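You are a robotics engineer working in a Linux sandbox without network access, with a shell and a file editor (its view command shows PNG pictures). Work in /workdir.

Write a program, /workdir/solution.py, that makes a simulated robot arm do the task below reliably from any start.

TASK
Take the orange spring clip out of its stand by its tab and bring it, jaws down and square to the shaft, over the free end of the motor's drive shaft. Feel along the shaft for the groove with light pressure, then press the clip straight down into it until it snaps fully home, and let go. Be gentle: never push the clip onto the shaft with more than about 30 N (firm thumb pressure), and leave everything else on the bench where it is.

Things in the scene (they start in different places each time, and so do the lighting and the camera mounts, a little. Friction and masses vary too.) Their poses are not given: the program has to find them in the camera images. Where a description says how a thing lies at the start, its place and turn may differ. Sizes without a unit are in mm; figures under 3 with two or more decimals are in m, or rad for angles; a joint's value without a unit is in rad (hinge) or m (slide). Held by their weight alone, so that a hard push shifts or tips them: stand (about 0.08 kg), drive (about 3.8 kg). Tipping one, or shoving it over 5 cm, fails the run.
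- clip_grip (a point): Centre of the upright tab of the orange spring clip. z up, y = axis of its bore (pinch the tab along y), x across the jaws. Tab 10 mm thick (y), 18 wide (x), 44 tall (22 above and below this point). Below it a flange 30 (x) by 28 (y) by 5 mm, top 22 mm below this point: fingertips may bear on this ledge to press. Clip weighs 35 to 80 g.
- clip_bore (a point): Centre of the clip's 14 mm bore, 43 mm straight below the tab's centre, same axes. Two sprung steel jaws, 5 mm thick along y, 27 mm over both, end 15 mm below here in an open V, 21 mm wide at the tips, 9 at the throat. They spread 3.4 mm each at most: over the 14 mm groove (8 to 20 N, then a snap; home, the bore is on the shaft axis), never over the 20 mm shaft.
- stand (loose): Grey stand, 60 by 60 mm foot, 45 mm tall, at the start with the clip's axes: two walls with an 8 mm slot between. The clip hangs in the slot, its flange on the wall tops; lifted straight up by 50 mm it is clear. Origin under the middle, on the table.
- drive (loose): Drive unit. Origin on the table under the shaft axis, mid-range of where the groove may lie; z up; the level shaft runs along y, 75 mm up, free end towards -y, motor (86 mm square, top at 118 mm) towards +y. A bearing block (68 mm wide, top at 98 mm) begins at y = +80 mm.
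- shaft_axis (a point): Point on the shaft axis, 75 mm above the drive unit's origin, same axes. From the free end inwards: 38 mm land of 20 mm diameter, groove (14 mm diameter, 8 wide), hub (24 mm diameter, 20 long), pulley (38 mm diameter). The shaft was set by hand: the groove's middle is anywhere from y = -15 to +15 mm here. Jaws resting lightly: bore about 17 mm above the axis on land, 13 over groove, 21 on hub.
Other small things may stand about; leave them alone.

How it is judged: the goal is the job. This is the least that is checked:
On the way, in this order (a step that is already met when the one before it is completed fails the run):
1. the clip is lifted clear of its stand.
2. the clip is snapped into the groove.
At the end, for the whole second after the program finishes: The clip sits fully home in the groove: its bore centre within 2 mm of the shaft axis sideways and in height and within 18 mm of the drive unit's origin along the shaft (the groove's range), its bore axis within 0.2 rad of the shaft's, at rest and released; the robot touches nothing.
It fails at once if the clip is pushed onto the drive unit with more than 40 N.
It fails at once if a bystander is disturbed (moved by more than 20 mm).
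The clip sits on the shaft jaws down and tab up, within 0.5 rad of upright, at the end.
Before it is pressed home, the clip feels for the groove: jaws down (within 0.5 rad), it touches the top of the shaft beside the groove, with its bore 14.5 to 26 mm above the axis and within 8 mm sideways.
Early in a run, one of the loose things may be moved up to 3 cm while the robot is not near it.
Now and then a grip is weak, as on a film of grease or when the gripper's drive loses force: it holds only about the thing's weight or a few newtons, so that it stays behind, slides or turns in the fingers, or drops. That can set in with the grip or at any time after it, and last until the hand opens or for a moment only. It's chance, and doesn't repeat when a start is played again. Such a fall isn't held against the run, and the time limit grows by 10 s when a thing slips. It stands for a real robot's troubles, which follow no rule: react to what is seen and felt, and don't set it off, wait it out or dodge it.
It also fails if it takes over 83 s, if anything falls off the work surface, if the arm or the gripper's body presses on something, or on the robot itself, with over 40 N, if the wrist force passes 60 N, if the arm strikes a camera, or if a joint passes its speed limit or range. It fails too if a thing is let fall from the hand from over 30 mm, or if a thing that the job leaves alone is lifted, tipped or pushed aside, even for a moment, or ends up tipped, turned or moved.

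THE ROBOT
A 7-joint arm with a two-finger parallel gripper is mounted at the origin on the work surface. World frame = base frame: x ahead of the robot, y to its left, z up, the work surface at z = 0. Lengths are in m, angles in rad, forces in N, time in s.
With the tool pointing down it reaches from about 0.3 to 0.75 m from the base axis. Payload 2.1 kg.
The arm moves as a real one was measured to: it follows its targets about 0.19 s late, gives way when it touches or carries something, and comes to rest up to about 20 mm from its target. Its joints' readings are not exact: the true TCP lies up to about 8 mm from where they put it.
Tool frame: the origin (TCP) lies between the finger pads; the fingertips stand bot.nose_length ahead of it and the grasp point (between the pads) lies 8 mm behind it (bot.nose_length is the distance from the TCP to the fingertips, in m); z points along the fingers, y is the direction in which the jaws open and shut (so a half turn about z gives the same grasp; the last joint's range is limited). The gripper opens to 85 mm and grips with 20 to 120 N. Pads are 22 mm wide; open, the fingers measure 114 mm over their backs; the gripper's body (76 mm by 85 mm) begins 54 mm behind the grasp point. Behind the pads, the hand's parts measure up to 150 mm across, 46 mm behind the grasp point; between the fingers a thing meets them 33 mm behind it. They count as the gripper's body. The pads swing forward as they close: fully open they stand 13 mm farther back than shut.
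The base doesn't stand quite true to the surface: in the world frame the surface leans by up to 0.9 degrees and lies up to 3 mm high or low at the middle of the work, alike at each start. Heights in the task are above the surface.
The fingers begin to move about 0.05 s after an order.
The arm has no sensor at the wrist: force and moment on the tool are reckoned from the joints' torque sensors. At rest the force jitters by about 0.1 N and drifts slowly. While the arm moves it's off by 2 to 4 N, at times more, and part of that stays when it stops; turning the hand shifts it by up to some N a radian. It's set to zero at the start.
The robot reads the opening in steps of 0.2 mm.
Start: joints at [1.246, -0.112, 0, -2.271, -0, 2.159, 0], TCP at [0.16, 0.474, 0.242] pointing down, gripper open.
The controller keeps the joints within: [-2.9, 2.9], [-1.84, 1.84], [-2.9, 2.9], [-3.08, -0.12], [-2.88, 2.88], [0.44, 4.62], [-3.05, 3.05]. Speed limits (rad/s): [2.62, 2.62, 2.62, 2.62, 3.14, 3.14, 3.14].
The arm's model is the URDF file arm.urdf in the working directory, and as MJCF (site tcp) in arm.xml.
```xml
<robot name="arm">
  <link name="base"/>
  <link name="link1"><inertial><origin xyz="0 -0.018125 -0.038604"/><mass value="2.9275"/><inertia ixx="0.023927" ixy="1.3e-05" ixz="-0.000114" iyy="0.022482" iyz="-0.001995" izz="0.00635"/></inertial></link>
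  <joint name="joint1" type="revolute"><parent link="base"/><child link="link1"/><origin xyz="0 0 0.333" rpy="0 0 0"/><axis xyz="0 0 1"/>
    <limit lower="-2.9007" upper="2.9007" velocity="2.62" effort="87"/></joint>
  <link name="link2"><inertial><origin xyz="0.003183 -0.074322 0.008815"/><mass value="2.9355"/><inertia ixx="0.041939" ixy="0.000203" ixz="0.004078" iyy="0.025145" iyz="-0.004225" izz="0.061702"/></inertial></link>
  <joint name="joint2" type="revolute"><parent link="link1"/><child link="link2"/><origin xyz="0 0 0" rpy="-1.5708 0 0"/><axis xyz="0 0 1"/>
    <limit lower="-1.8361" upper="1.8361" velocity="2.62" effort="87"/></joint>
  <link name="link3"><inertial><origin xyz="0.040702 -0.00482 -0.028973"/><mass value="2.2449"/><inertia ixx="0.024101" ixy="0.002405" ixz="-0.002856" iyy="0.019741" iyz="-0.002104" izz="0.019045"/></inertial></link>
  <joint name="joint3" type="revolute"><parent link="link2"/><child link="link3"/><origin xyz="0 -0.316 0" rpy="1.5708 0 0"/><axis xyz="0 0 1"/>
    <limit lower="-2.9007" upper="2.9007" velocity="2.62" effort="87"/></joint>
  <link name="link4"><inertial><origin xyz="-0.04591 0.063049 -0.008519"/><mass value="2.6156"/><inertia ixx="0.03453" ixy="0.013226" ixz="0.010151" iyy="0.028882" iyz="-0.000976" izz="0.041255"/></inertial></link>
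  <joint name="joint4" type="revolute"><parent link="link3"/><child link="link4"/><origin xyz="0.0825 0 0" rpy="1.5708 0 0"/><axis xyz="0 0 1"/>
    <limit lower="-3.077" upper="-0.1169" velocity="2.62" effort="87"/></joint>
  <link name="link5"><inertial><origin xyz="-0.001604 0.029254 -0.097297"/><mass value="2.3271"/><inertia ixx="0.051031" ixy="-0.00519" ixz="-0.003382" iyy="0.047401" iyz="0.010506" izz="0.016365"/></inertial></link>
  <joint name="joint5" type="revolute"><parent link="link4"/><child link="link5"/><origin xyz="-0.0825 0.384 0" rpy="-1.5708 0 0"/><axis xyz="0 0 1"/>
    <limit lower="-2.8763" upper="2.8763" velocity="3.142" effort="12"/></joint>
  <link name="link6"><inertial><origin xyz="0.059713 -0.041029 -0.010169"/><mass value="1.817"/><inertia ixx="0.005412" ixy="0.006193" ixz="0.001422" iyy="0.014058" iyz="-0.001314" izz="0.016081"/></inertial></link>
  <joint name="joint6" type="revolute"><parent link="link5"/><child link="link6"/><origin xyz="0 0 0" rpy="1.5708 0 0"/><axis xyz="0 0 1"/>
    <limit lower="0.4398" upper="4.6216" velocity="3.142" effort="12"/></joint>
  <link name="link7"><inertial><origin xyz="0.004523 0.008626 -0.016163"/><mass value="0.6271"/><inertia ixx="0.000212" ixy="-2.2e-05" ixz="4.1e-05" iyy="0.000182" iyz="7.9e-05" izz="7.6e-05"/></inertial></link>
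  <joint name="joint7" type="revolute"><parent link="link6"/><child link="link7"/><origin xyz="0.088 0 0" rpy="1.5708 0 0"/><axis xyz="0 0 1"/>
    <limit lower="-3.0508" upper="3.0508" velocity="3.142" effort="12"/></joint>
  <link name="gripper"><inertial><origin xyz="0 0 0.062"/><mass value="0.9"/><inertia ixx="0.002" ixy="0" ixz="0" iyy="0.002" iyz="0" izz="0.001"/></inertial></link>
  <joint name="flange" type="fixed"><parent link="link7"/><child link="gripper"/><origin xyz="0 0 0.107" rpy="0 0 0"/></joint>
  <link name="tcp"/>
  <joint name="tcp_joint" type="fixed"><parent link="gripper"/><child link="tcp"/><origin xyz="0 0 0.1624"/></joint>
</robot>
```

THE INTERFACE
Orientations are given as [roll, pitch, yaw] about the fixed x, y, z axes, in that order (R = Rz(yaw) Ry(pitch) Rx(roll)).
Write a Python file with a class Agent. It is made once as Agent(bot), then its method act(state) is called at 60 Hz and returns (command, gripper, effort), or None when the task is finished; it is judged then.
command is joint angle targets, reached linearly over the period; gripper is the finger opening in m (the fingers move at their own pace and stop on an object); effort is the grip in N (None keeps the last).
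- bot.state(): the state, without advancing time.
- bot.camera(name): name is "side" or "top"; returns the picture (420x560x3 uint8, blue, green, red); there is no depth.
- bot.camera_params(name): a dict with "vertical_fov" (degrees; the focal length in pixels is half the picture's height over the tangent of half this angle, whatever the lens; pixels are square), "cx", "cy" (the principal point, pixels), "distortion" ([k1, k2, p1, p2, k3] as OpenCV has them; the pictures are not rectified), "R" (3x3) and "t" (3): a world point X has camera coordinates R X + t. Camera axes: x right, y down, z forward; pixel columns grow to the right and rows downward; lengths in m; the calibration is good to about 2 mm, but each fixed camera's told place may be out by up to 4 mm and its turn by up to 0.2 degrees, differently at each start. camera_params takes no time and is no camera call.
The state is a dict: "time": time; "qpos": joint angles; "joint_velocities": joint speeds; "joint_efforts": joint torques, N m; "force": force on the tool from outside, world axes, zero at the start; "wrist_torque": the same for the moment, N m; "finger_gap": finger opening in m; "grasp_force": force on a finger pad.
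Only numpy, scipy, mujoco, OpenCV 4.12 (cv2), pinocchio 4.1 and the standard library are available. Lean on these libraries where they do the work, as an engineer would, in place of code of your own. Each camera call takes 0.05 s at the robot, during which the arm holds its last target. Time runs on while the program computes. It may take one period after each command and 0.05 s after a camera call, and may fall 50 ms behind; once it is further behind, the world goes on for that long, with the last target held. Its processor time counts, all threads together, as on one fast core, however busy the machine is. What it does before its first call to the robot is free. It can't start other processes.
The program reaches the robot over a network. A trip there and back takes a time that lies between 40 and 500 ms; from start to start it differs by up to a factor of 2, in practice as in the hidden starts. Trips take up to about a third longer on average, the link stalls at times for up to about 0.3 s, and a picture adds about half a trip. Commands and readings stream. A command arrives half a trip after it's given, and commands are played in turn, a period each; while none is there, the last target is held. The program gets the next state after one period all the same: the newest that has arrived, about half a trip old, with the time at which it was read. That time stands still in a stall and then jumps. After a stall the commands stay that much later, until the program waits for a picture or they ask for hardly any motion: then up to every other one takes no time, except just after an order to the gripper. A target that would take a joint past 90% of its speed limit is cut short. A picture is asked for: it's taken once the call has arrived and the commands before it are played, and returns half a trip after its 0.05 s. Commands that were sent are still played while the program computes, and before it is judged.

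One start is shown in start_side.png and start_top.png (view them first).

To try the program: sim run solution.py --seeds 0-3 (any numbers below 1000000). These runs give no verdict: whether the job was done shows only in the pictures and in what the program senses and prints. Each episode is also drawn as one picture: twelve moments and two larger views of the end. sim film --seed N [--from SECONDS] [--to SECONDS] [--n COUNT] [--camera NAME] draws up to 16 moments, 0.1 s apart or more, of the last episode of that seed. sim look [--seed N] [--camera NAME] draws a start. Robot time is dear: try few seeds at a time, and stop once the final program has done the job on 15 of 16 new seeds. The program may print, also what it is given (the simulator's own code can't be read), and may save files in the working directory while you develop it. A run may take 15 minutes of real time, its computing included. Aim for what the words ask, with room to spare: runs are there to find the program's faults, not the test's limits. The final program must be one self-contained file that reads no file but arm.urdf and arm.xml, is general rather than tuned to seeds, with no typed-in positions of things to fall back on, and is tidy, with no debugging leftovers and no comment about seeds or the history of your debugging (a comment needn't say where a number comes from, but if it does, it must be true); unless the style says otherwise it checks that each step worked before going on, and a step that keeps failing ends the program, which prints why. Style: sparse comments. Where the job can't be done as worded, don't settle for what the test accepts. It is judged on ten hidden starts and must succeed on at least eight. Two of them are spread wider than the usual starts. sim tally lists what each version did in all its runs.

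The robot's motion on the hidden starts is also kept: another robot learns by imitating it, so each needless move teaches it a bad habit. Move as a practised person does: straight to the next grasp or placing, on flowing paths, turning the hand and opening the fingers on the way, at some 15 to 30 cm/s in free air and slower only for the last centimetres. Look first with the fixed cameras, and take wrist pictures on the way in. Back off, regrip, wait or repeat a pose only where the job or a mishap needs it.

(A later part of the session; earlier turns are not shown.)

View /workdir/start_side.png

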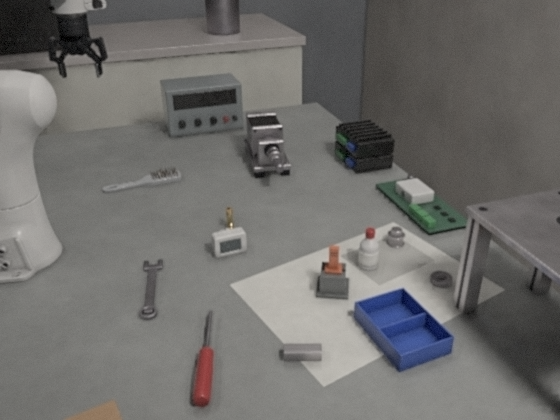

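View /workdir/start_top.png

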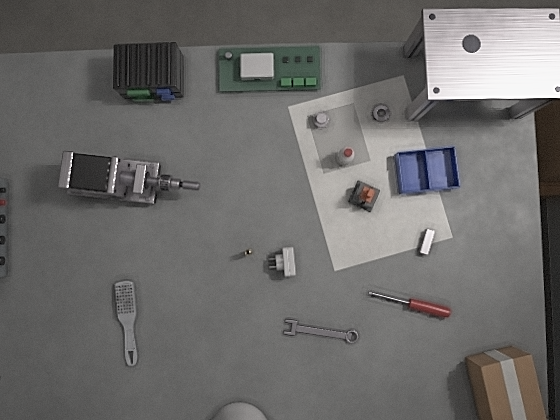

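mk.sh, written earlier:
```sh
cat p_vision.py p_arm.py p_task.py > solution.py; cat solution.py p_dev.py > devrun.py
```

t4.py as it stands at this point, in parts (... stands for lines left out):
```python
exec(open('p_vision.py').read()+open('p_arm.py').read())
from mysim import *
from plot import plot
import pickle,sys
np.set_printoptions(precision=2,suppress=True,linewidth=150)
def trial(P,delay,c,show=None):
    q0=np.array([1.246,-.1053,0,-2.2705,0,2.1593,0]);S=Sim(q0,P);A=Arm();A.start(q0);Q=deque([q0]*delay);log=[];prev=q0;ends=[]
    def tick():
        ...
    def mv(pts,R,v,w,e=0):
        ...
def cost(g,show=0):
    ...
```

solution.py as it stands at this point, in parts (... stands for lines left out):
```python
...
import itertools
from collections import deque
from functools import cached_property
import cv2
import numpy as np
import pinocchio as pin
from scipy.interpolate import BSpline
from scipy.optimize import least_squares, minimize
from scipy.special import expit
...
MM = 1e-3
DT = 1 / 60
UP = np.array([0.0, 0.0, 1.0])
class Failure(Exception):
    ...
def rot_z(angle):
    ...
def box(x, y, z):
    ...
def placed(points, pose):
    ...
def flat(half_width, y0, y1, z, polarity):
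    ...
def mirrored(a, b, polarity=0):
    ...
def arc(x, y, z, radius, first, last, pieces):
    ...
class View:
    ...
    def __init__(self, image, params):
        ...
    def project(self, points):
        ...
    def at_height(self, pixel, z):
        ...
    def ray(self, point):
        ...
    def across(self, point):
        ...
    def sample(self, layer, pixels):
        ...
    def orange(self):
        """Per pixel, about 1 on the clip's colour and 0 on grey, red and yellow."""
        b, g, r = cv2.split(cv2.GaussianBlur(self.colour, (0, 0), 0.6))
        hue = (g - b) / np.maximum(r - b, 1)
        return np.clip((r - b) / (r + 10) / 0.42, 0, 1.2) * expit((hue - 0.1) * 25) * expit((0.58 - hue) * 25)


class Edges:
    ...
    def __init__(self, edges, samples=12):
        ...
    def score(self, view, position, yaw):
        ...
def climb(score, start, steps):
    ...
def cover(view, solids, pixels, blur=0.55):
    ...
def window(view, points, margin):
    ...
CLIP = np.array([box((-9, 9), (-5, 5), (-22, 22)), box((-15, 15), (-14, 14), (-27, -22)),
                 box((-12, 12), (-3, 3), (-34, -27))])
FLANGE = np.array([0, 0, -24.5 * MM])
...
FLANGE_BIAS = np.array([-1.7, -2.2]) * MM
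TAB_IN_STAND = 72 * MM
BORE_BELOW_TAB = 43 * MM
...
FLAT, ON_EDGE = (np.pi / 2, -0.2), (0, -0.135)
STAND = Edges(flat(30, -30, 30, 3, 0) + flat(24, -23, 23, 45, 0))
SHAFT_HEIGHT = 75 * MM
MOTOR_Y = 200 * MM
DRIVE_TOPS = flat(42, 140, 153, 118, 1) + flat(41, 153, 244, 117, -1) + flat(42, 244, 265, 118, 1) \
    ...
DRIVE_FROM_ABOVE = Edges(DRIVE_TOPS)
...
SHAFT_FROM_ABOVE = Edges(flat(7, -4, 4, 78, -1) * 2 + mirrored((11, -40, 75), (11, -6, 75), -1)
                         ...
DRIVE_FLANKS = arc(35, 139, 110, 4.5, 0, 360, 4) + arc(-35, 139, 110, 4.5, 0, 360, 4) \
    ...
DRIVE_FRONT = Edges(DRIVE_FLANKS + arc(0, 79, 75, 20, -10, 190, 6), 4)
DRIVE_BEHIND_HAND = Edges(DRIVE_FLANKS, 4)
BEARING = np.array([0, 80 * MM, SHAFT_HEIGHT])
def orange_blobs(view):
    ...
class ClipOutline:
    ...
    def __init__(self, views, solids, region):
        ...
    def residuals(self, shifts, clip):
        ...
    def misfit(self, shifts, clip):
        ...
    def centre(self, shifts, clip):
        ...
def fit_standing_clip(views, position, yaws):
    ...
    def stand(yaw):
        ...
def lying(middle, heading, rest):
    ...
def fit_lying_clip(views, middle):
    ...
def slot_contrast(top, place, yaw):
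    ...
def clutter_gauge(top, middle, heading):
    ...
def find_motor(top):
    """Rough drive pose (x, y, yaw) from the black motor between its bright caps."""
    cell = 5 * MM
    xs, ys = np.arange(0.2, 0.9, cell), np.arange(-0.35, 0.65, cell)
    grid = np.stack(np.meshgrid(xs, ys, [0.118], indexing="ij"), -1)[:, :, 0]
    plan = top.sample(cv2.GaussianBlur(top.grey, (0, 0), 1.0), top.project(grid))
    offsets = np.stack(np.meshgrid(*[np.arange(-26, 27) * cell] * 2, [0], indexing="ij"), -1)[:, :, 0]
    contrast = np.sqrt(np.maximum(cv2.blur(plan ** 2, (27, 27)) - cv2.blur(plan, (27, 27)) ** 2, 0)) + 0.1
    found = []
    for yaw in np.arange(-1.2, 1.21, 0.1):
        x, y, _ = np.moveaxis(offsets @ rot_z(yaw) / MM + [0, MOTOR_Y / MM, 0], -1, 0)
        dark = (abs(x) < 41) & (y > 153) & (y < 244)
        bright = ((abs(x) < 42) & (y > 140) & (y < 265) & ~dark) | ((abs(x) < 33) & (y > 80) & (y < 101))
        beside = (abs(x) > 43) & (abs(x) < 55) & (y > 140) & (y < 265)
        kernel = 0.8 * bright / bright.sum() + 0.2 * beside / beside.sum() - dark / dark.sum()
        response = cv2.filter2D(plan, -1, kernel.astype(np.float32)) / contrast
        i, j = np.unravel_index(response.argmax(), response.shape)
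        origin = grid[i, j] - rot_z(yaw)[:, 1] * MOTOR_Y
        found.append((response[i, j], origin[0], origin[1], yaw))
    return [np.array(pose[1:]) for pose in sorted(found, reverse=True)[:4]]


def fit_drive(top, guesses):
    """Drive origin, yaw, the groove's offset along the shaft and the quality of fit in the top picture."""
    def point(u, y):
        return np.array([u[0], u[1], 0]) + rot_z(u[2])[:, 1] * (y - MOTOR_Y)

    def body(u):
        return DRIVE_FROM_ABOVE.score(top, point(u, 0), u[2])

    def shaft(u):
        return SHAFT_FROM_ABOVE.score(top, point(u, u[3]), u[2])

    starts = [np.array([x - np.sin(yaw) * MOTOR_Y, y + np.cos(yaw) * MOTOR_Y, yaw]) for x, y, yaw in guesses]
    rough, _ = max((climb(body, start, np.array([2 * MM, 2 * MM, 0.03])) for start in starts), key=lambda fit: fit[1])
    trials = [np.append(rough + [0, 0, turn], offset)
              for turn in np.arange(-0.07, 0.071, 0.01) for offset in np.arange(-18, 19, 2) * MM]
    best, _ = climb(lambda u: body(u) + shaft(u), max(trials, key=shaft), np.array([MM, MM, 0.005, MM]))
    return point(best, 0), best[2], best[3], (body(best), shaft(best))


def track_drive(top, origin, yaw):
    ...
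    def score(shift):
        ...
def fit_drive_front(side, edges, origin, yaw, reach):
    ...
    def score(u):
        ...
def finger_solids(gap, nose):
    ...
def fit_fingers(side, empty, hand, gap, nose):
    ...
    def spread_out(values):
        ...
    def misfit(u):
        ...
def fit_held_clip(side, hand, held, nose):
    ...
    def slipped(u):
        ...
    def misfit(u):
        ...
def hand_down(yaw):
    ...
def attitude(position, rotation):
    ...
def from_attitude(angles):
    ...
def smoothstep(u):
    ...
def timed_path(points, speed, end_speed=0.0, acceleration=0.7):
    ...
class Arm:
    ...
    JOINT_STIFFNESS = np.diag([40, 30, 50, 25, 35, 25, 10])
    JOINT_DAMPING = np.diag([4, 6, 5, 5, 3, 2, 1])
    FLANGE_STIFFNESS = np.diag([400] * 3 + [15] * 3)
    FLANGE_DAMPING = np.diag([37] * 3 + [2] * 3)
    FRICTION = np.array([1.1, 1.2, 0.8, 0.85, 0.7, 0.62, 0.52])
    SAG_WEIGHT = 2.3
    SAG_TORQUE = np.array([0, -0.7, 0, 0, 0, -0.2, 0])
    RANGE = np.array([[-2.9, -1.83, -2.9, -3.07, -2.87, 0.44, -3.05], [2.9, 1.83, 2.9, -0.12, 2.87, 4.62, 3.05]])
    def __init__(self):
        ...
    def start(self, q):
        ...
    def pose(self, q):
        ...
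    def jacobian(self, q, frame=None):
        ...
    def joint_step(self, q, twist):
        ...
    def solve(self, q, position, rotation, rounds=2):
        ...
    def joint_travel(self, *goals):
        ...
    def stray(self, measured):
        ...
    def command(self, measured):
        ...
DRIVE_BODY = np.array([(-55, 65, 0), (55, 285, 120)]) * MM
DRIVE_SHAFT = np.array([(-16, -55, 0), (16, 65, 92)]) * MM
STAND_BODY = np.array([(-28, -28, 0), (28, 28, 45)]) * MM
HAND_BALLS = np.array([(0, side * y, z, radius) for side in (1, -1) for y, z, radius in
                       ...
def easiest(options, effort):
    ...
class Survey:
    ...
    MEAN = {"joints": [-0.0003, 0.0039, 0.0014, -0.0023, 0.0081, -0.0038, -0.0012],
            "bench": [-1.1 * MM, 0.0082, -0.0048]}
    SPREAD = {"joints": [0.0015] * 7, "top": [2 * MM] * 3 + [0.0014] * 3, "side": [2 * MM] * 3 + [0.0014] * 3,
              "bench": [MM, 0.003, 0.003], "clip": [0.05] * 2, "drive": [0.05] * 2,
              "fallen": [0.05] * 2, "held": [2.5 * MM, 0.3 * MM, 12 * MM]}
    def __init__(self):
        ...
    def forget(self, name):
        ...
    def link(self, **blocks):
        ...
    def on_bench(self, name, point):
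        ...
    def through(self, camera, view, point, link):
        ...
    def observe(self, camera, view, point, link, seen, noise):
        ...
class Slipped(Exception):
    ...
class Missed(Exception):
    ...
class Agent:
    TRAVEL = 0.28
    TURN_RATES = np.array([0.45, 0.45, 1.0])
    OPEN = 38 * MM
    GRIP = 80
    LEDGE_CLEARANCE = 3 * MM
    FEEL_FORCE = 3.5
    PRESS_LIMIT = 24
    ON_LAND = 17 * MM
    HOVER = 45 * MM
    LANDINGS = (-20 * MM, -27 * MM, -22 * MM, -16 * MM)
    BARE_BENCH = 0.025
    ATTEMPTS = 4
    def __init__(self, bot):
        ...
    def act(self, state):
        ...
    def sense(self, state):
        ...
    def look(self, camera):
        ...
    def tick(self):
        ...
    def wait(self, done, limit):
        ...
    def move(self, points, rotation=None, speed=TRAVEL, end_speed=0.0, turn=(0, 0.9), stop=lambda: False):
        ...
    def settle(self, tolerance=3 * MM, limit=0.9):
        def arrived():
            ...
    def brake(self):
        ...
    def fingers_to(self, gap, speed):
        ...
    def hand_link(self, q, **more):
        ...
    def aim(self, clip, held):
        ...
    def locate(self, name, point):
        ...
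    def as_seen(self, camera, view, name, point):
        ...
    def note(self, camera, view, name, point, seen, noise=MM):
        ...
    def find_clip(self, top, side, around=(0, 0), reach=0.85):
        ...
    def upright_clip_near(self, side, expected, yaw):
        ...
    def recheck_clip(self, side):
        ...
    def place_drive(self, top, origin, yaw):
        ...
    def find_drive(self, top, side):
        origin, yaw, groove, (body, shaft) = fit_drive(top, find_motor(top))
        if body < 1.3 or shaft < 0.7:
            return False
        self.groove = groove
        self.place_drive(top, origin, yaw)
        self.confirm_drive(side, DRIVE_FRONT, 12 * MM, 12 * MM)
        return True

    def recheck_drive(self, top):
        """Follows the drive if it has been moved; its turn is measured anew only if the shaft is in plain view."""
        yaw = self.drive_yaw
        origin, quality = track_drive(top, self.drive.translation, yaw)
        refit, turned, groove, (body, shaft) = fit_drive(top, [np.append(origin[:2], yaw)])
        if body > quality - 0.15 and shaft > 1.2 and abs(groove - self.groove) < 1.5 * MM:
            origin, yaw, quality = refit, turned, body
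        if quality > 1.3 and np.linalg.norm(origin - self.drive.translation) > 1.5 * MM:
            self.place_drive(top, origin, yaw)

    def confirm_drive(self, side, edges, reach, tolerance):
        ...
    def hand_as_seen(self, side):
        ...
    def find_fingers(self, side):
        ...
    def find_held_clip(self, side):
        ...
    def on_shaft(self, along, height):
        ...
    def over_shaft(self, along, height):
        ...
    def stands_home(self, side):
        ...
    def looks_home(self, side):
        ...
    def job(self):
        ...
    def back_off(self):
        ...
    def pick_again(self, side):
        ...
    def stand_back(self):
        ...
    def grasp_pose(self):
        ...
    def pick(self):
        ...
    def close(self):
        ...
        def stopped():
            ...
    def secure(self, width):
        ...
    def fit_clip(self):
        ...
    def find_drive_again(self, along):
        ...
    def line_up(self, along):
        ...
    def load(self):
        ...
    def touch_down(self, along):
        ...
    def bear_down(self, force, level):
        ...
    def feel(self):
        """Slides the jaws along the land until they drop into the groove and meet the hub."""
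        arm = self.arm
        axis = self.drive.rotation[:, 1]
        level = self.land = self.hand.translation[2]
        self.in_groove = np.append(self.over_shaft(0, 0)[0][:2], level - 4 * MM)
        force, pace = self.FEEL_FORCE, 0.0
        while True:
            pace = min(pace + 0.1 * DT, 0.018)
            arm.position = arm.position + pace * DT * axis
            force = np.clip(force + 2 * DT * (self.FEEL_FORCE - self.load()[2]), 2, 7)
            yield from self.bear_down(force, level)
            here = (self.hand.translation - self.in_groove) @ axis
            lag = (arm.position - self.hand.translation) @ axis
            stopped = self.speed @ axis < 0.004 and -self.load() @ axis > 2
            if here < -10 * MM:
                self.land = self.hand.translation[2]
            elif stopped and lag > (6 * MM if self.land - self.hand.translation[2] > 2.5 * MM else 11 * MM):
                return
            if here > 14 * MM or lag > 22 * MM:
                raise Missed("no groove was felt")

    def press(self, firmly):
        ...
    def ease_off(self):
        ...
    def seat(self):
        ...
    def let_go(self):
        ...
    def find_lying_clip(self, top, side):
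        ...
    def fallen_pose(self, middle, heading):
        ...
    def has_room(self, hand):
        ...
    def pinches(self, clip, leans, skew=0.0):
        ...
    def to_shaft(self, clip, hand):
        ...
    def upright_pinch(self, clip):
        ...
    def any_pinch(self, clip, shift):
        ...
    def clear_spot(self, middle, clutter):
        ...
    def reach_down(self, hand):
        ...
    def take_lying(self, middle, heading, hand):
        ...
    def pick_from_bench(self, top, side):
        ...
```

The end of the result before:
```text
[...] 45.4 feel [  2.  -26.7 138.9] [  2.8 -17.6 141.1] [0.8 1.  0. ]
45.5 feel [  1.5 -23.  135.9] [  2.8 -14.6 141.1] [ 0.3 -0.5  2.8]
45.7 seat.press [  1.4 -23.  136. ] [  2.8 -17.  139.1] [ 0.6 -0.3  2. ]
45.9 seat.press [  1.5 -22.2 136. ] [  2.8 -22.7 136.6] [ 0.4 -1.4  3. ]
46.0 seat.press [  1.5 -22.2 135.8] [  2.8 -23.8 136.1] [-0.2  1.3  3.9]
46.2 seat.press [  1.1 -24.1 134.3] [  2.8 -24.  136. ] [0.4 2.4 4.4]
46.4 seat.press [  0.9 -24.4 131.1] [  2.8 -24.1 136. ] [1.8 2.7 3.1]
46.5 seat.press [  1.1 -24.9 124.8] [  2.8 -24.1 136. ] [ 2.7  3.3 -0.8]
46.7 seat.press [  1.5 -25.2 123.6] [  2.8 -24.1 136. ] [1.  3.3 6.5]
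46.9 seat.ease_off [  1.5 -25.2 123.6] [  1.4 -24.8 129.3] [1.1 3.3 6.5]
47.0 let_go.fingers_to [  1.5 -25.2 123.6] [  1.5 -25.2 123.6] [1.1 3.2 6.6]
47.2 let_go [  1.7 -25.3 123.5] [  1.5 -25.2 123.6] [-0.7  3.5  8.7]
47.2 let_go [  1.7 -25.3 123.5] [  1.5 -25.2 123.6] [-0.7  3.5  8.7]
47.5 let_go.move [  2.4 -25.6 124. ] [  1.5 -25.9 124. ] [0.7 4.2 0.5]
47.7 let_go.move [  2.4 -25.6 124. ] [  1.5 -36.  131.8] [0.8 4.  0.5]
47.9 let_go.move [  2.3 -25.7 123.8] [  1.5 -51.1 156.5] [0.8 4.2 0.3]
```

```bash
cd /workdir && sed -i 's/stopped = self.speed @ axis < 0.004 and/stopped = self.speed @ axis < 0.4 * pace and/' p_task.py && sh mk.sh && python - <<'E'
import ast,re
s=open('solution.py').read();t=ast.parse(s)
names=set()
for n in ast.walk(t):
    if isinstance(n,(ast.FunctionDef,ast.ClassDef)):names.add(n.name)
    if isinstance(n,ast.Name) and isinstance(n.ctx,ast.Store):names.add(n.id)
    if isinstance(n,ast.Attribute) and isinstance(n.ctx,ast.Store):names.add(n.attr)
    if isinstance(n,ast.alias):names.add(n.asname or n.name)
print([n for n in names if len(re.findall(r'\b%s\b'%n,s))<2]);print(len(s.splitlines()),max(map(len,s.splitlines())))
E
grep -n '#' solution.py; sed -n '/    # The job/,/def stand_back/p' solution.py
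```

```text
['Agent']
1237 120
149:# The clip's orange parts, from the centre of the tab: tab, flange, and the bridge that the stand hides.
153:# Below dark fingers the flange's colour shows this far right and up from where it is.
157:# Roll and pitch of a fallen clip, which rests on its flange and the end of its tab.
166:# Along y from the middle of the groove.
169:# The motor's upper screws and the rubber feet show on either side of a hand that is over the shaft.
543:# Bounds for keeping clear: boxes as (low, high) corners, and the hand and wrist as balls (x, y, z, radius).
562:    # Calibrated: the joints' reading errors, and the bench's height at x = 0.5, y = 0 with its two slopes.
662:    # Motion
721:    # Finding things
852:    # The job
1013:        # A clip that hangs low in a weak grip slides back up before the hand feels anything.
1106:    # A fallen clip is pinched with the hand leaning one way, and stands upright with it leaning the other way.
    # The job

    def job(self):
        self.arm.start(np.asarray(self.state["qpos"]))
        for _ in range(self.ATTEMPTS):
            top, self.empty = self.look("top"), self.look("side")
            if self.find_clip(top, self.empty) and self.find_drive(top, self.empty):
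                break
        else:
            raise Failure("the cameras do not show both the clip in its stand and the drive")

        side = self.empty
        for attempt in range(self.ATTEMPTS + 2):
            try:
                yield from self.pick_again(side) if attempt else self.pick()
                yield from self.fit_clip()
                yield from self.let_go()
            except Slipped as slip:
                print("Trying again:", slip)
                yield from self.back_off()
            side = self.look("side")
            if self.stands_home(side):
                print("The clip is home.")
                return
        raise Failure("the clip keeps slipping from the fingers")

    def back_off(self):
        self.held = None
        yield from self.brake()
        yield from self.fingers_to(self.OPEN, 0.15)
        if self.arm.position[2] < 0.14:
            yield from self.move([self.arm.position + 0.065 * UP])

    def pick_again(self, side):
        """Takes the clip from wherever it has ended up."""
        if self.leaning or not self.recheck_clip(side):
            top, side = yield from self.stand_back()
            self.recheck_drive(top)
            if self.leaning or not self.find_clip(top, side, self.clip_point[:2], 0.06):
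                yield from self.pick_from_bench(top, side)
                return
        yield from self.pick()

    def stand_back(self):
```

```bash
cd /workdir && sim run solution.py --seeds 200-203
```

```text
seed 200: ran (15.84 s, 1.23 s of it while the program computed)
  peaks (forces smoothed over 0.04 s; joint_speed as a share of its limit): {'wrist_N': 7.23, 'joint_speed': 0.26}
  printed:
    The clip is home.
seed 201: ran (17.28 s, 1.81 s of it while the program computed)
  peaks (forces smoothed over 0.04 s; joint_speed as a share of its limit): {'wrist_N': 8.11, 'joint_speed': 0.39}
  printed:
    The clip is home.
seed 202: ran (19.32 s, 1.65 s of it while the program computed)
  peaks (forces smoothed over 0.04 s; joint_speed as a share of its limit): {'wrist_N': 10.89, 'joint_speed': 0.3}
  printed:
    The clip is home.
seed 203: ran (18.81 s, 2.32 s of it while the program computed)
  peaks (forces smoothed over 0.04 s; joint_speed as a share of its limit): {'wrist_N': 11.37, 'joint_speed': 0.29}
  printed:
    The clip is home.
seed 200 drawn, picture: /workdir/pics/film_77_200.png
seed 201 drawn, picture: /workdir/pics/film_77_201.png
seed 202 drawn, picture: /workdir/pics/film_77_202.png
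seed 203 drawn, picture: /workdir/pics/film_77_203.png
4 run
```

View /workdir/pics/film_77_202.png

```bash
cd /workdir && sim tally | tail -6; ls pics | grep -E 'film_.*_2[01][0-9]'
```

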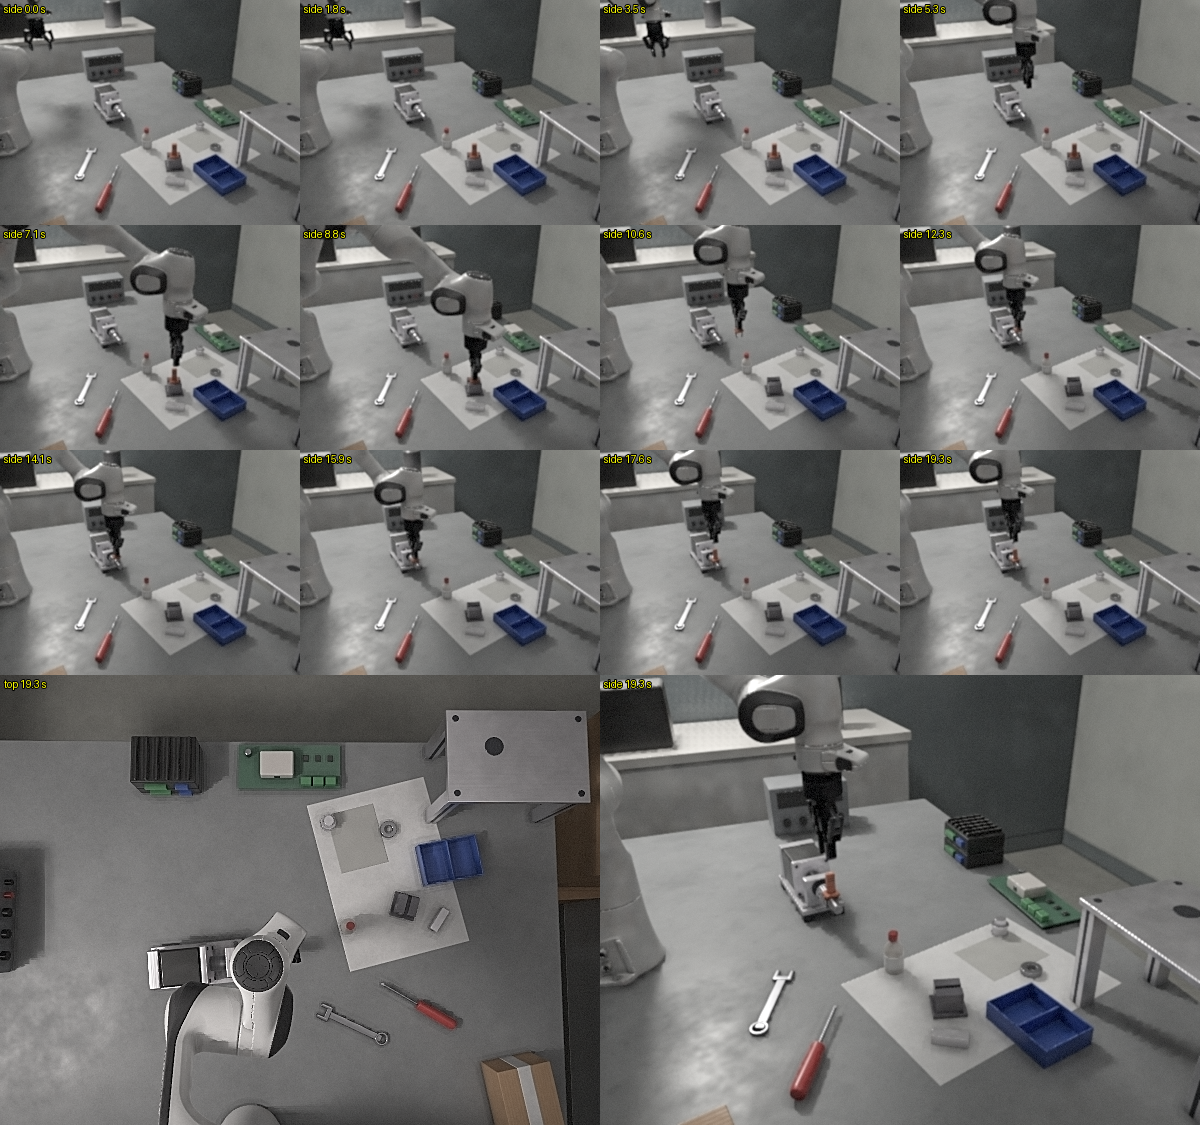

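```text
version 6, droprun.py: 3 runs, on seeds 21-23; peak wrist force 3 N, highest fall 132 mm, largest shift of a thing to be left alone 0 mm
version 7, droprun.py: 3 runs, on seeds 21-23; peak wrist force 10 N, highest fall 105 mm, largest shift of a thing to be left alone 0 mm
version 8, injrun.py: 1 runs, on seeds 24; peak wrist force 8 N, highest fall 0 mm, largest shift of a thing to be left alone 0 mm
version 9, droprun.py: 2 runs, on seeds 25-26; peak wrist force 3 N, highest fall 109 mm, largest shift of a thing to be left alone 0 mm
version 10, droprun.py: 2 runs, on seeds 25-26; peak wrist force 10 N, highest fall 104 mm, largest shift of a thing to be left alone 0 mm
version 11, solution.py as it stands: 4 runs, on seeds 200-203; peak wrist force 11 N, highest fall 0 mm, largest shift of a thing to be left alone 0 mm
film_77_200.png
film_77_201.png
film_77_202.png
film_77_203.png
```

```bash
cd /workdir && sim run solution.py --seeds 204-209
```

```text
seed 204: ran (17.66 s, 1.43 s of it while the program computed)
  peaks (forces smoothed over 0.04 s; joint_speed as a share of its limit): {'wrist_N': 7.13, 'joint_speed': 0.47}
  printed:
    The clip is home.
seed 205: ran (17.08 s, 1.79 s of it while the program computed)
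  peaks (forces smoothed over 0.04 s; joint_speed as a share of its limit): {'wrist_N': 8.14, 'joint_speed': 0.3}
  printed:
    The clip is home.
seed 206: ran (16.42 s, 1.35 s of it while the program computed)
  peaks (forces smoothed over 0.04 s; joint_speed as a share of its limit): {'wrist_N': 8.49, 'joint_speed': 0.33}
  printed:
    The clip is home.
seed 207: ran (18.08 s, 1.77 s of it while the program computed)
  peaks (forces smoothed over 0.04 s; joint_speed as a share of its limit): {'wrist_N': 11.69, 'joint_speed': 0.35}
  printed:
    The clip is home.
seed 208: ran (16.53 s, 0.73 s of it while the program computed)
  peaks (forces smoothed over 0.04 s; joint_speed as a share of its limit): {'wrist_N': 10.84, 'joint_speed': 0.31}
  printed:
    The clip is home.
seed 209: ran (16.1 s, 0.39 s of it while the program computed)
  peaks (forces smoothed over 0.04 s; joint_speed as a share of its limit): {'wrist_N': 10.76, 'joint_speed': 0.26}
  printed:
    The clip is home.
seed 204 drawn, picture: /workdir/pics/film_83_204.png
seed 205 drawn, picture: /workdir/pics/film_83_205.png
seed 206 drawn, picture: /workdir/pics/film_83_206.png
seed 207 drawn, picture: /workdir/pics/film_83_207.png
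seed 208 drawn, picture: /workdir/pics/film_83_208.png
seed 209 drawn, picture: /workdir/pics/film_83_209.png
6 run
```

```bash
cd /workdir && sim run solution.py --seeds 210-215
```

```text
seed 210: ran (17.52 s, 0.92 s of it while the program computed)
  peaks (forces smoothed over 0.04 s; joint_speed as a share of its limit): {'wrist_N': 8.35, 'joint_speed': 0.28}
  printed:
    The clip is home.
seed 211: ran (17.82 s, 1.54 s of it while the program computed)
  peaks (forces smoothed over 0.04 s; joint_speed as a share of its limit): {'wrist_N': 7.88, 'joint_speed': 0.28}
  printed:
    The clip is home.
seed 212: ran (3.93 s, 1.65 s of it while the program computed)
  peaks (forces smoothed over 0.04 s; joint_speed as a share of its limit): {'wrist_N': 0.04, 'joint_speed': 0.0}
  printed:
    Stopped: the cameras do not show both the clip in its stand and the drive
seed 213: ran (17.54 s, 1.82 s of it while the program computed)
  peaks (forces smoothed over 0.04 s; joint_speed as a share of its limit): {'wrist_N': 7.81, 'joint_speed': 0.37}
  printed:
    The clip is home.
seed 214: ran (15.41 s, 0.47 s of it while the program computed)
  peaks (forces smoothed over 0.04 s; joint_speed as a share of its limit): {'wrist_N': 7.96, 'joint_speed': 0.28}
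  printed:
    The clip is home.
seed 215: ran (18.84 s, 0.52 s of it while the program computed)
  peaks (forces smoothed over 0.04 s; joint_speed as a share of its limit): {'wrist_N': 9.84, 'joint_speed': 0.37}
  printed:
    Stopped: the clip is seen neither home, nor in its stand, nor lying on the bench
seed 210 drawn, picture: /workdir/pics/film_89_210.png
seed 211 drawn, picture: /workdir/pics/film_89_211.png
seed 213 drawn, picture: /workdir/pics/film_89_213.png
seed 214 drawn, picture: /workdir/pics/film_89_214.png
seed 215 drawn, picture: /workdir/pics/film_89_215.png
6 run
```

View /workdir/pics/film_89_215.png

```bash
cd /workdir && cat grab.py; sim run devrun.py --seeds 212; sim run devrun.py --seeds 215
```

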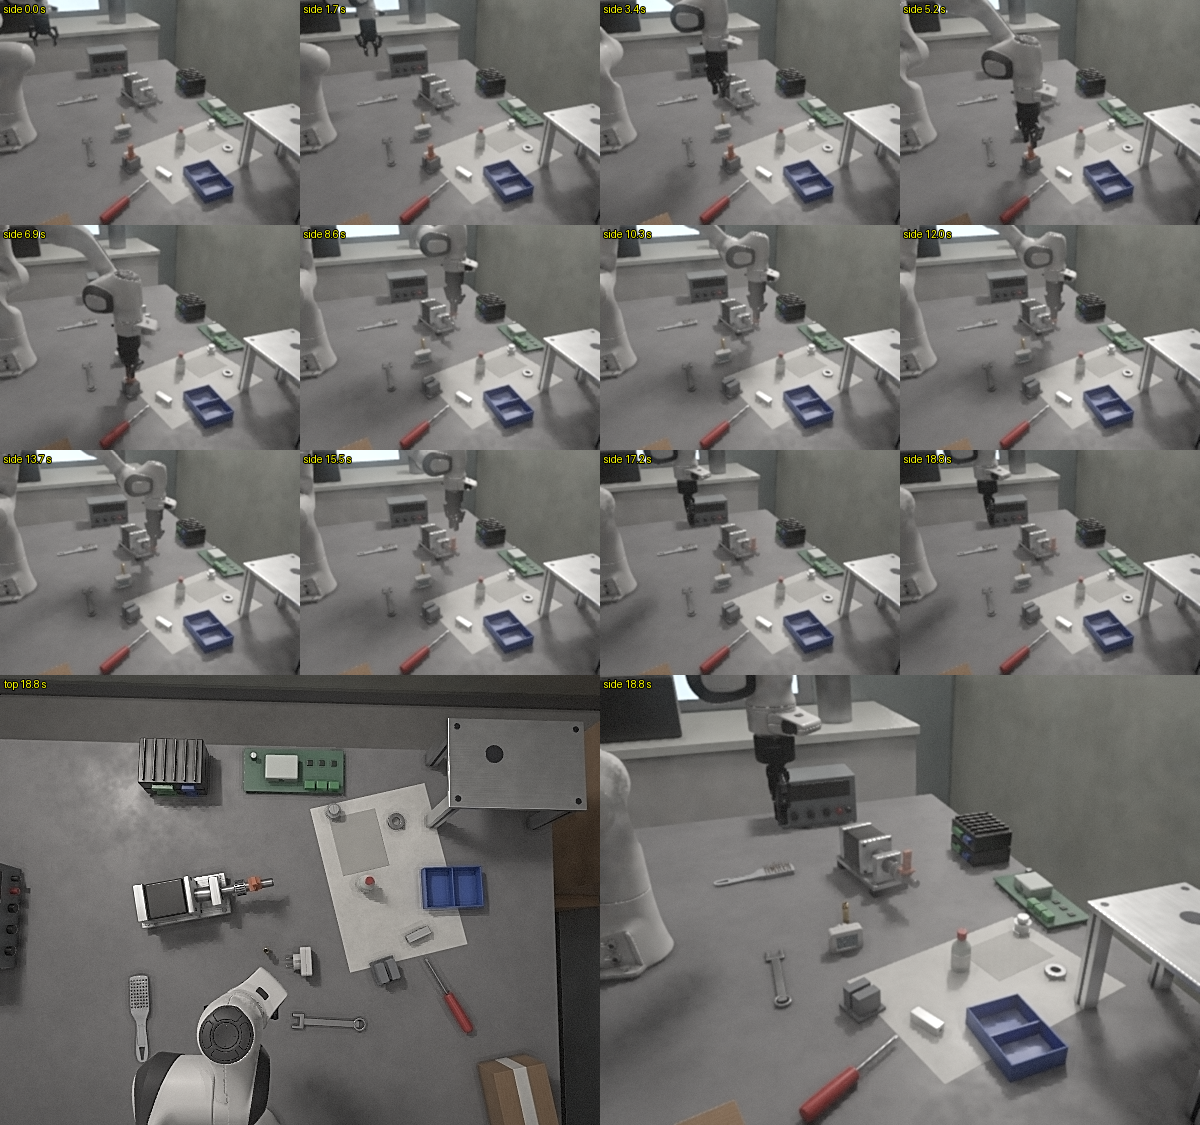

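```text
import numpy as np, pickle, time, glob
class Agent:
    def __init__(s,bot):
        s.bot=bot
        d={'nose':bot.nose_length,'attrs':[a for a in dir(bot) if not a.startswith('_')]}
        for c in('top','side'):
            d[c+'_p']=bot.camera_params(c)
        d['t']=[bot.state()['time']]
        for c in('top','side'):
            d[c]=bot.camera(c); d['t'].append(bot.state()['time'])
        d['state']=bot.state()
        pickle.dump(d,open('data/g_%d.pkl'%time.time_ns(),'wb'))
    def act(s,st): return None
seed 212: stopped at 2.18 s: the program stopped with an error, or used up its computing time (2.18 s, 0.95 s of it while the program computed)
  peaks (forces smoothed over 0.04 s; joint_speed as a share of its limit): {'wrist_N': 0.04, 'joint_speed': 0.0}
  printed:
    Traceback (most recent call last):
      File "/workdir/devrun.py", line 1279, in act
        _pk.dump((s.L,s.P,dict(drive=s.drive.homogeneous,groove=s.groove,x=s.survey.x,clip=s.clip_point,yaw=s.clip_yaw)),open('data/r_%d.pkl'%me,'wb'))
                                     ^^^^^^^
    AttributeError: 'Agent' object has no attribute 'drive'
    Stopped: the cameras do not show both the clip in its stand and the drive
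    0.0 fit_standing_clip ([[343.2, -303.9], [342.7, -312.1]], -0.26, 0.052) cpu 0.08
    0.0 slot_contrast 0.12 cpu 0.00
    0.0 fit_drive (array([706.186, 495.951]), 0.998, 1.2, array([0.152, 0.122])) cpu 0.13
    0.0 fit_standing_clip ([[343.2, -303.9], [342.7, -312.1]], -0.24, 0.053) cpu 0.08
    0.0 slot_contrast 0.11 cpu 0.00
    0.0 fit_drive (array([703.08 , 480.134]), 0.969, -16.0, array([0.233, 0.076])) cpu 0.13
    0.0 fit_standing_clip ([[343.2, -303.9], [342.7, -312.0]], -0.22, 0.053) cpu 0.08
    0.0 slot_contrast 0.11 cpu 0.00
    0.0 fit_drive (array([704.422, 497.978]), 0.977, -1.8, array([0.16 , 0.108])) cpu 0.10
    0.0 fit_standing_clip ([[343.2, -303.8], [342.7, -312.0]], -0.22, 0.053) cpu 0.08
    0.0 slot_contrast 0.1 cpu 0.00
    0.0 fit_drive (array([705.737, 497.622]), 0.981, 0.7, array([0.166, 0.116])) cpu 0.08
    log 284028409
1 run
seed 215: ran (18.92 s, 0.7 s of it while the program computed)
  peaks (forces smoothed over 0.04 s; joint_speed as a share of its limit): {'wrist_N': 7.97, 'joint_speed': 0.36}
  printed:
    0.0 fit_standing_clip ([[385.1, -320.8], [387.4, -317.3]], 0.3, 0.066) cpu 0.11
    0.0 slot_contrast 0.32 cpu 0.00
    0.0 fit_drive (array([600.592,  13.893]), 0.216, -1.9, array([2.826, 2.521])) cpu 0.16
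    0.0 fit_drive_front (array([-1.4,  2. ]), 1.42) cpu 0.02
    4.5 fit_standing_clip ([[387.4, -317.5]], 0.34, 0.034) cpu 0.03
    4.5 fit_fingers (array([1.8, 1.4, 2.7]), 0.108) cpu 0.05
    6.4 track_drive (array([584.3,  -0.8]), 2.77) cpu 0.11
    6.4 fit_drive (array([583.942,  -0.984]), 0.215, -1.9, array([2.761, 2.46 ])) cpu 0.13
    9.3 fit_drive_front (array([ 0.2, -0.9]), 1.53) cpu 0.03
    9.3 fit_held_clip (0.0, None, inf) cpu 0.01
    13.2 fit_held_clip (0.0, None, inf) cpu 0.02
    13.2 home None False depth 15.7 off [ 1.  -2.9  8. ]
    Stopped: the clip is seen neither home, nor in its stand, nor lying on the bench
    17.0 track_drive (array([583.7,  -0.9]), 2.76) cpu 0.07
    17.0 fit_drive (array([580.716,  -1.673]), 0.201, -3.2, array([2.74 , 1.566])) cpu 0.07
    17.0 fit_lying_clip ([[597.8, 3.0, 12.0]], 0.13, 0.347) cpu 0.09
    log 798585447
seed 215 drawn, picture: /workdir/pics/film_91_215.png
1 run
```

```bash
cd /workdir && sim run grab.py --seeds 212 | tail -2; f=$(ls -t data/g_* | head -1); echo $f; python - <<E
import pickle,cv2,numpy as np
d=pickle.load(open('$f','rb'))
L,P,m=pickle.load(open('data/r_798585447.pkl','rb'))
print([(p[0],p[1]) for p in P])
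c=[cv2.resize(p[2][130:240,230:342],None,fx=2.5,fy=2.5,interpolation=cv2.INTER_CUBIC) for p in P if p[1]=='side'][2:6]
cv2.imwrite('pics/z.png',np.vstack([np.hstack([d['top'],d['side']]),np.hstack(c)]))
E
```

View /workdir/pics/z.png

```text
  peaks (forces smoothed over 0.04 s; joint_speed as a share of its limit): {'wrist_N': 0.04, 'joint_speed': 0.0}
1 run
data/g_1799221237773959246.pkl
[('', 'top'), ('', 'side'), ('pick.settle', 'side'), ('pick.close', 'top'), ('line_up.settle', 'side'), ('seat.ease_off', 'side'), ('let_go.settle', 'side'), ('stand_back.settle', 'top'), ('stand_back.settle', 'side'), ('end', 'side'), ('end', 'top')]
```

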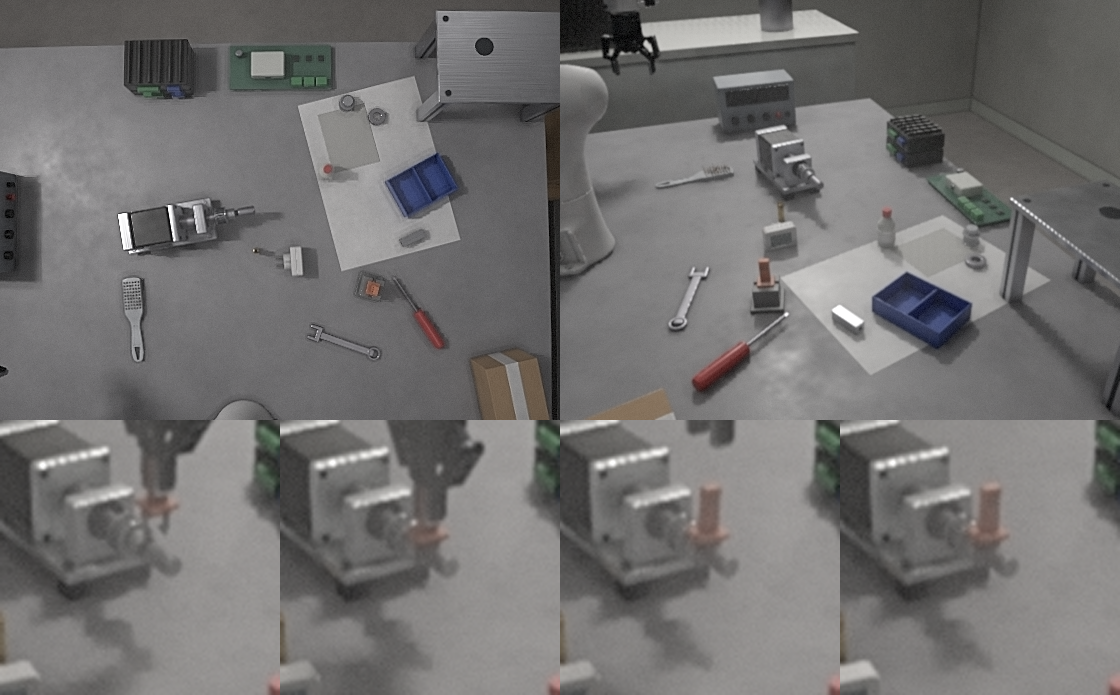

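```bash
cd /workdir && cat > t11.py <<'E'
import pickle,glob
from solution import *
np.set_printoptions(precision=2,suppress=True,linewidth=170)
def stats(v,pt):
    x,y=v.project(pt).astype(int);c=cv2.GaussianBlur(v.colour,(0,0),.6)[y-20:y+20,x-20:x+20];b,g,r=cv2.split(c);s=(r-b)/(r+10);k=np.argsort((r-b).ravel())[-30:]
    return np.array([s.ravel()[k].mean(),((g-b)/np.maximum(r-b,1)).ravel()[k].mean(),np.median(s),*c.reshape(-1,3)[k].mean(0)])
for f in sorted(glob.glob('data/r_*')):
    L,P,m=pickle.load(open(f,'rb'));D=pin.SE3(m['drive'])
    print(f[7:],stats(View(P[0][2],P[0][3]),m['clip']),stats(View(P[1][2],P[1][3]),m['clip']),stats(View(P[-2][2],P[-2][3]),D.act(np.array([0,m['groove'],.11]))))
L,P,m=pickle.load(open('data/r_798585447.pkl','rb'))
print(P[5][2][150:200:5,285:295,1]);print(P[3+1][2][110:200:6,288:296,1]); print(P[2][2][235:265:5,235:250,1])
d=pickle.load(open('data/g_1799221237773959246.pkl','rb'));print(find_motor(View(d['top'],d['top_p'])))
E
python t11.py
```

```text
113401065.pkl [  0.43   0.29   0.05  96.06 118.95 174.36] [  0.44   0.29   0.05  83.61 104.73 157.1 ] [ 0.45  0.28  0.01 47.53 60.77 94.65]
149457646.pkl [  0.46   0.3    0.05  86.1  110.84 169.21] [  0.4    0.27   0.04  72.64  87.01 125.52] [  0.37   0.28   0.04  87.11 102.28 141.9 ]
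239369766.pkl [  0.41   0.26   0.04  87.5  104.37 153.08] [  0.48   0.26   0.02  69.    87.69 140.69] [  0.04  -0.01   0.   109.4  109.34 114.44]
270052818.pkl [  0.44   0.32   0.01  88.55 112.95 163.82] [  0.26   0.3    0.03 109.18 121.5  149.71] [  0.01  -0.03  -0.02 119.19 119.23 120.44]
324737410.pkl [  0.4    0.25   0.01  71.5   84.8  125.62] [  0.41   0.26   0.02  91.04 108.79 159.17] [  0.03   0.53   0.01 104.51 106.54 108.34]
333447606.pkl [  0.41   0.3    0.05  78.38  96.9  139.44] [  0.41   0.31   0.06  81.58 101.18 144.29] [  0.43   0.3    0.04  63.77  80.15 117.55]
355938379.pkl [  0.41   0.26   0.04  87.5  104.37 153.08] [  0.48   0.26   0.02  69.    87.69 140.69] [  0.46   0.24   0.02  65.    79.95 127.24]
458203764.pkl [  0.39   0.26   0.04  87.77 103.7  150.05] [  0.5    0.27   0.05  68.32  89.16 144.81] [  0.47   0.27   0.    69.24  88.48 140.29]
458772813.pkl [  0.45   0.3    0.    76.19  97.13 145.7 ] [ 0.45  0.28  0.   49.8  62.9  96.44] [ 0.44  0.28 -0.01 49.22 62.2  95.09]
484547710.pkl [  0.4    0.32   0.07  89.11 109.45 153.38] [  0.46   0.32   0.03  55.68  73.13 110.36] [ 0.48  0.31  0.02 36.58 49.63 78.51]
518877771.pkl [  0.41   0.31   0.03  94.2  116.68 166.23] [  0.44   0.33   0.01  79.67 102.12 147.77] [  0.42   0.33   0.01  65.03  82.01 117.12]
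561370788.pkl [  0.46   0.31   0.04  75.46  98.06 149.18] [  0.36   0.3    0.02  74.36  87.47 118.43] [  0.39   0.29   0.    67.37  81.45 115.45]
607799961.pkl [  0.44   0.27   0.03  88.6  108.68 164.19] [  0.42   0.26  -0.    84.76 102.06 152.2 ] [  0.43   0.25   0.01  61.02  74.23 113.63]
615432017.pkl [  0.41   0.3    0.05  78.38  96.9  139.44] [  0.41   0.31   0.06  81.58 101.18 144.29] [  0.04   0.47   0.03 134.62 137.16 140.03]
689240808.pkl [  0.4    0.25   0.01  71.5   84.8  125.62] [  0.41   0.26   0.02  90.73 108.88 159.22] [ 0.03  0.71  0.01 90.23 92.26 93.51]
752565875.pkl [  0.41   0.26   0.04  86.55 104.   153.1 ] [  0.49   0.27   0.05  64.01  83.31 136.14] [  0.5    0.27   0.01  64.55  84.42 138.91]
752950471.pkl [  0.44   0.32   0.01  88.55 112.95 163.82] [  0.26   0.31   0.03 108.84 121.36 149.47] [  0.34   0.31  -0.    76.36  89.76 119.65]
789764699.pkl [  0.41   0.31   0.03  94.2  116.68 166.23] [  0.44   0.33   0.01  78.95 101.46 147.04] [ 0.04  0.45  0.   93.9  95.88 98.28]
798585447.pkl [  0.49   0.27   0.03  67.28  86.82 140.67] [  0.33   0.24   0.04  96.14 108.67 147.43] [  0.21   0.23   0.03 101.7  108.27 130.81]
811979907.pkl [  0.43   0.26   0.05  82.37 100.58 151.62] [  0.45   0.25   0.06  65.24  80.11 124.04] [  0.46   0.23   0.    55.85  68.45 109.59]
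871274338.pkl [  0.41   0.25   0.02  78.04  93.34 139.2 ] [  0.42   0.26   0.    70.57  85.26 127.88] [  0.44   0.25  -0.    59.99  73.41 113.34]
877529481.pkl [  0.46   0.3    0.05  86.1  110.84 169.21] [  0.4    0.27   0.04  72.64  87.01 125.52] [  0.04   0.56   0.03 133.06 136.17 138.66]
937095726.pkl [  0.44   0.32  -0.01  82.63 105.48 153.89] [  0.42   0.31  -0.    85.43 106.89 155.49] [  0.44   0.3   -0.01  74.01  93.78 139.81]
94933103.pkl [  0.44   0.32   0.01  84.06 107.36 156.4 ] [  0.41   0.32  -0.01  69.2   86.93 124.37] [  0.41   0.31  -0.01  60.67  76.07 110.16]
958080752.pkl [  0.42   0.32   0.01  86.08 108.72 155.87] [  0.49   0.33   0.01  69.09  94.31 144.97] [  0.48   0.33   0.01  68.27  92.06 139.52]
[[ 72  78  79  75  79  75  76 105 132 108]
 [ 80  78  79  79  79  79  78  78  79  78]
 [ 81  89  88  90  84  84  76  79  73  70]
 [ 82  89  91  91  88  77  78  77  81  71]
 [105  95  97 103 102  95  94  94 105 117]
 [ 90  90  88  89  89  89  94 104 124 133]
 [ 82  80  82  82  82  84  86  88 105 130]
 [ 88  91  90  90  89  92  88  92  98 105]
 [ 79  79  79  81  99 126 124 108 102  97]
 [ 85  88  97 108 123 133 131 131 132 134]]
[[ 63  68  64  65  66  62  60  59]
 [ 70  69  72  68  71  68  68  61]
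 [ 74  73  70  68  71  68  64  68]
 [ 79  80  72  70  74  70  74  68]
 [ 79  88  90  78  75  70  70  69]
 [ 72  73  78  78  80  71  72  69]
 [ 79  86  89  91  86  79  72  74]
 [ 80  83  90  91  90  87  78  74]
 [125  97  92  99 110 109 100  96]
 [ 96  89  88  93  92  93  98  98]
 [106 126 141 142 145 143 134 106]
 [102  98 111 129 141 145 146 136]
 [ 95  98 103 107 108 111 114 124]
 [ 85  89 102 105 102  97  96  95]
 [ 96 117 127 130 131 134 131 135]]
[[ 32  26  35  39  37  45  73  81  56  39  38  34  51  91 124]
 [ 36  36  30  35  37  41  63  86  69  45  37  40  34  37  50]
 [ 39  28  27  35  33  35  73  83  74  68  57  38  31  42  41]
 [ 67  77  77  85  88  86  84  87  84  82  79  53  40  45  42]
 [ 63  65  70  72  73  77  82  92  94  93  93  69  54  47  48]
 [ 94 106 111 117 117 121 123 123 115 100  93  88  91  85  73]]
[array([0.72, 0.51, 1.1 ]), array([0.71, 0.5 , 1.  ]), array([0.73, 0.54, 1.2 ]), array([0.7 , 0.48, 0.9 ])]
```

```bash
cd /workdir && cp solution.py sol_v11.py && python - <<'E'
s=open('p_vision.py').read()
def rep(a,b):
    global s
    assert s.count(a)==1,(s.count(a),a)
    s=s.replace(a,b)
rep('''        """Per pixel, about 1 on the clip's colour and 0 on grey, red and yellow."""
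''','''        """Per pixel, about 1 on the clip's colour, also where haze pales it, and 0 on grey, red and yellow."""
''')
rep('''        return np.clip((r - b) / (r + 10) / 0.42, 0, 1.2) * expit((hue - 0.1) * 25) * expit((0.58 - hue) * 25)
''','''        in_hue = expit((hue - 0.1) * 25) * expit((0.58 - hue) * 25)
        saturation = (r - b) / (r + 10)
        saturation -= np.median(saturation[::8, ::8])
        strongest = cv2.dilate(cv2.blur(saturation * in_hue, (3, 3)), np.ones((31, 31)))
        return np.clip(saturation / np.clip(strongest, 0.13, 0.39), 0, 1.2) * in_hue
''')
rep('''    """Rough drive pose (x, y, yaw) from the black motor between its bright caps."""''',
'''    """Rough drive poses (x, y, yaw) at the few places that look most like a black motor between bright caps."""''')
rep('''    found = []
    for yaw in np.arange(-1.2, 1.21, 0.1):
''','''    yaws, responses = np.arange(-1.2, 1.21, 0.1), []
    for yaw in yaws:
''')
a=s.index("        response = cv2.filter2D(plan");b=s.index("def fit_drive(top")
s=s[:a]+'''        responses.append(cv2.filter2D(plan, -1, kernel.astype(np.float32)) / contrast)
    responses, found = np.array(responses), []
    for _ in range(4):
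        _, i, j = np.unravel_index(responses.argmax(), responses.shape)
        around = np.linalg.norm(grid - grid[i, j], axis=-1) < 0.06
        nearby = responses[:, around]
        for k in np.argsort(-nearby.max(1))[:3]:
            origin = grid[around][nearby[k].argmax()] - rot_z(yaws[k])[:, 1] * MOTOR_Y
            found.append(np.append(origin[:2], yaws[k]))
        responses[:, around] = -np.inf
    return found


'''+s[b:]
open('p_vision.py','w').write(s)
s=open('p_task.py').read()
rep("if body < 1.3 or shaft < 0.7:","if body < 1.0 or shaft < 0.5:")
rep("if quality > 1.3 and np","if quality > 1.0 and np")
open('p_task.py','w').write(s)
E
sh mk.sh; cat > t12.py <<'E'
import pickle,glob,time,sys
from solution import *
import sol_v11 as O
np.set_printoptions(precision=2,suppress=True,linewidth=170)
class B: nose_length=.011
rng=np.random.default_rng(1)
def haze(im,v,pt,a):
    x,y=v.project(pt)+rng.normal(0,15,2);Y,X=np.mgrid[:420,:560];w=(a*np.exp(-((X-x)**2+(Y-y)**2)/2/rng.uniform(40,80)**2))[...,None]
    return np.clip(im*(1-w)+w*rng.uniform(125,170)+w*rng.normal(0,2,im.shape),0,255).astype(np.uint8)
S=[]
for f in sorted(glob.glob('data/g_*')):
    d=pickle.load(open(f,'rb'));S.append((f,d['top'],d['top_p'],d['side'],d['side_p']))
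for f in sorted(glob.glob('data/r_*')):
    L,P,m=pickle.load(open(f,'rb'));S.append((f,*P[0][2:4],*P[1][2:4]))
bad=0;T=[];Q=[]
for f,ti,tp,si,sp in S:
    top,side=View(ti,tp),View(si,sp);a=Agent(B());t=time.process_time();ok=a.find_clip(top,side),a.find_drive(top,side);T.append(time.process_time()-t)
    if not all(ok):print('FAIL',f,ok);continue
    o=O.Agent(B());ot,os=O.View(ti,tp),O.View(si,sp)
    if o.find_clip(ot,os) and o.find_drive(ot,os):
        d=np.r_[(a.clip_point-o.clip_point)[:2]*1e3,(a.clip_yaw-o.clip_yaw)*20,(a.drive.translation-o.drive.translation)[:2]*1e3,(a.groove-o.groove)*1e3]
        if abs(d).max()>1:print('diff',f,d)
    else:print('old failed',f)
    for name,pt in(('clip',a.clip_point),('drive',a.drive.act(BEARING))):
        b=Agent(B());ht,hs=View(haze(ti,top,pt,.62),tp),View(haze(si,side,pt,.62),sp);ok=b.find_clip(ht,hs),b.find_drive(ht,hs)
        if not all(ok):print('haze',name,f,ok);continue
        d=np.r_[(a.clip_point-b.clip_point)[:2]*1e3,(a.clip_yaw-b.clip_yaw)*20,(a.drive.translation-b.drive.translation)[:2]*1e3,(a.groove-b.groove)*1e3]
        if abs(d).max()>2 or not b.recheck_clip(hs):print('haze diff',name,f,d)
print(len(S),np.mean(T),max(T))
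E
python t12.py
```

```text
haze drive data/g_1799218879515778007.pkl (True, False)
haze drive data/g_1799218971741167502.pkl (True, False)
old failed data/g_1799221237773959246.pkl
diff data/r_458203764.pkl [-0.15  0.23 22.62  0.    0.    0.  ]
haze diff clip data/r_458203764.pkl [-0.04  0.86 22.62  0.02  0.06  0.  ]
58 0.5036181149827589 0.6660210520000049
```

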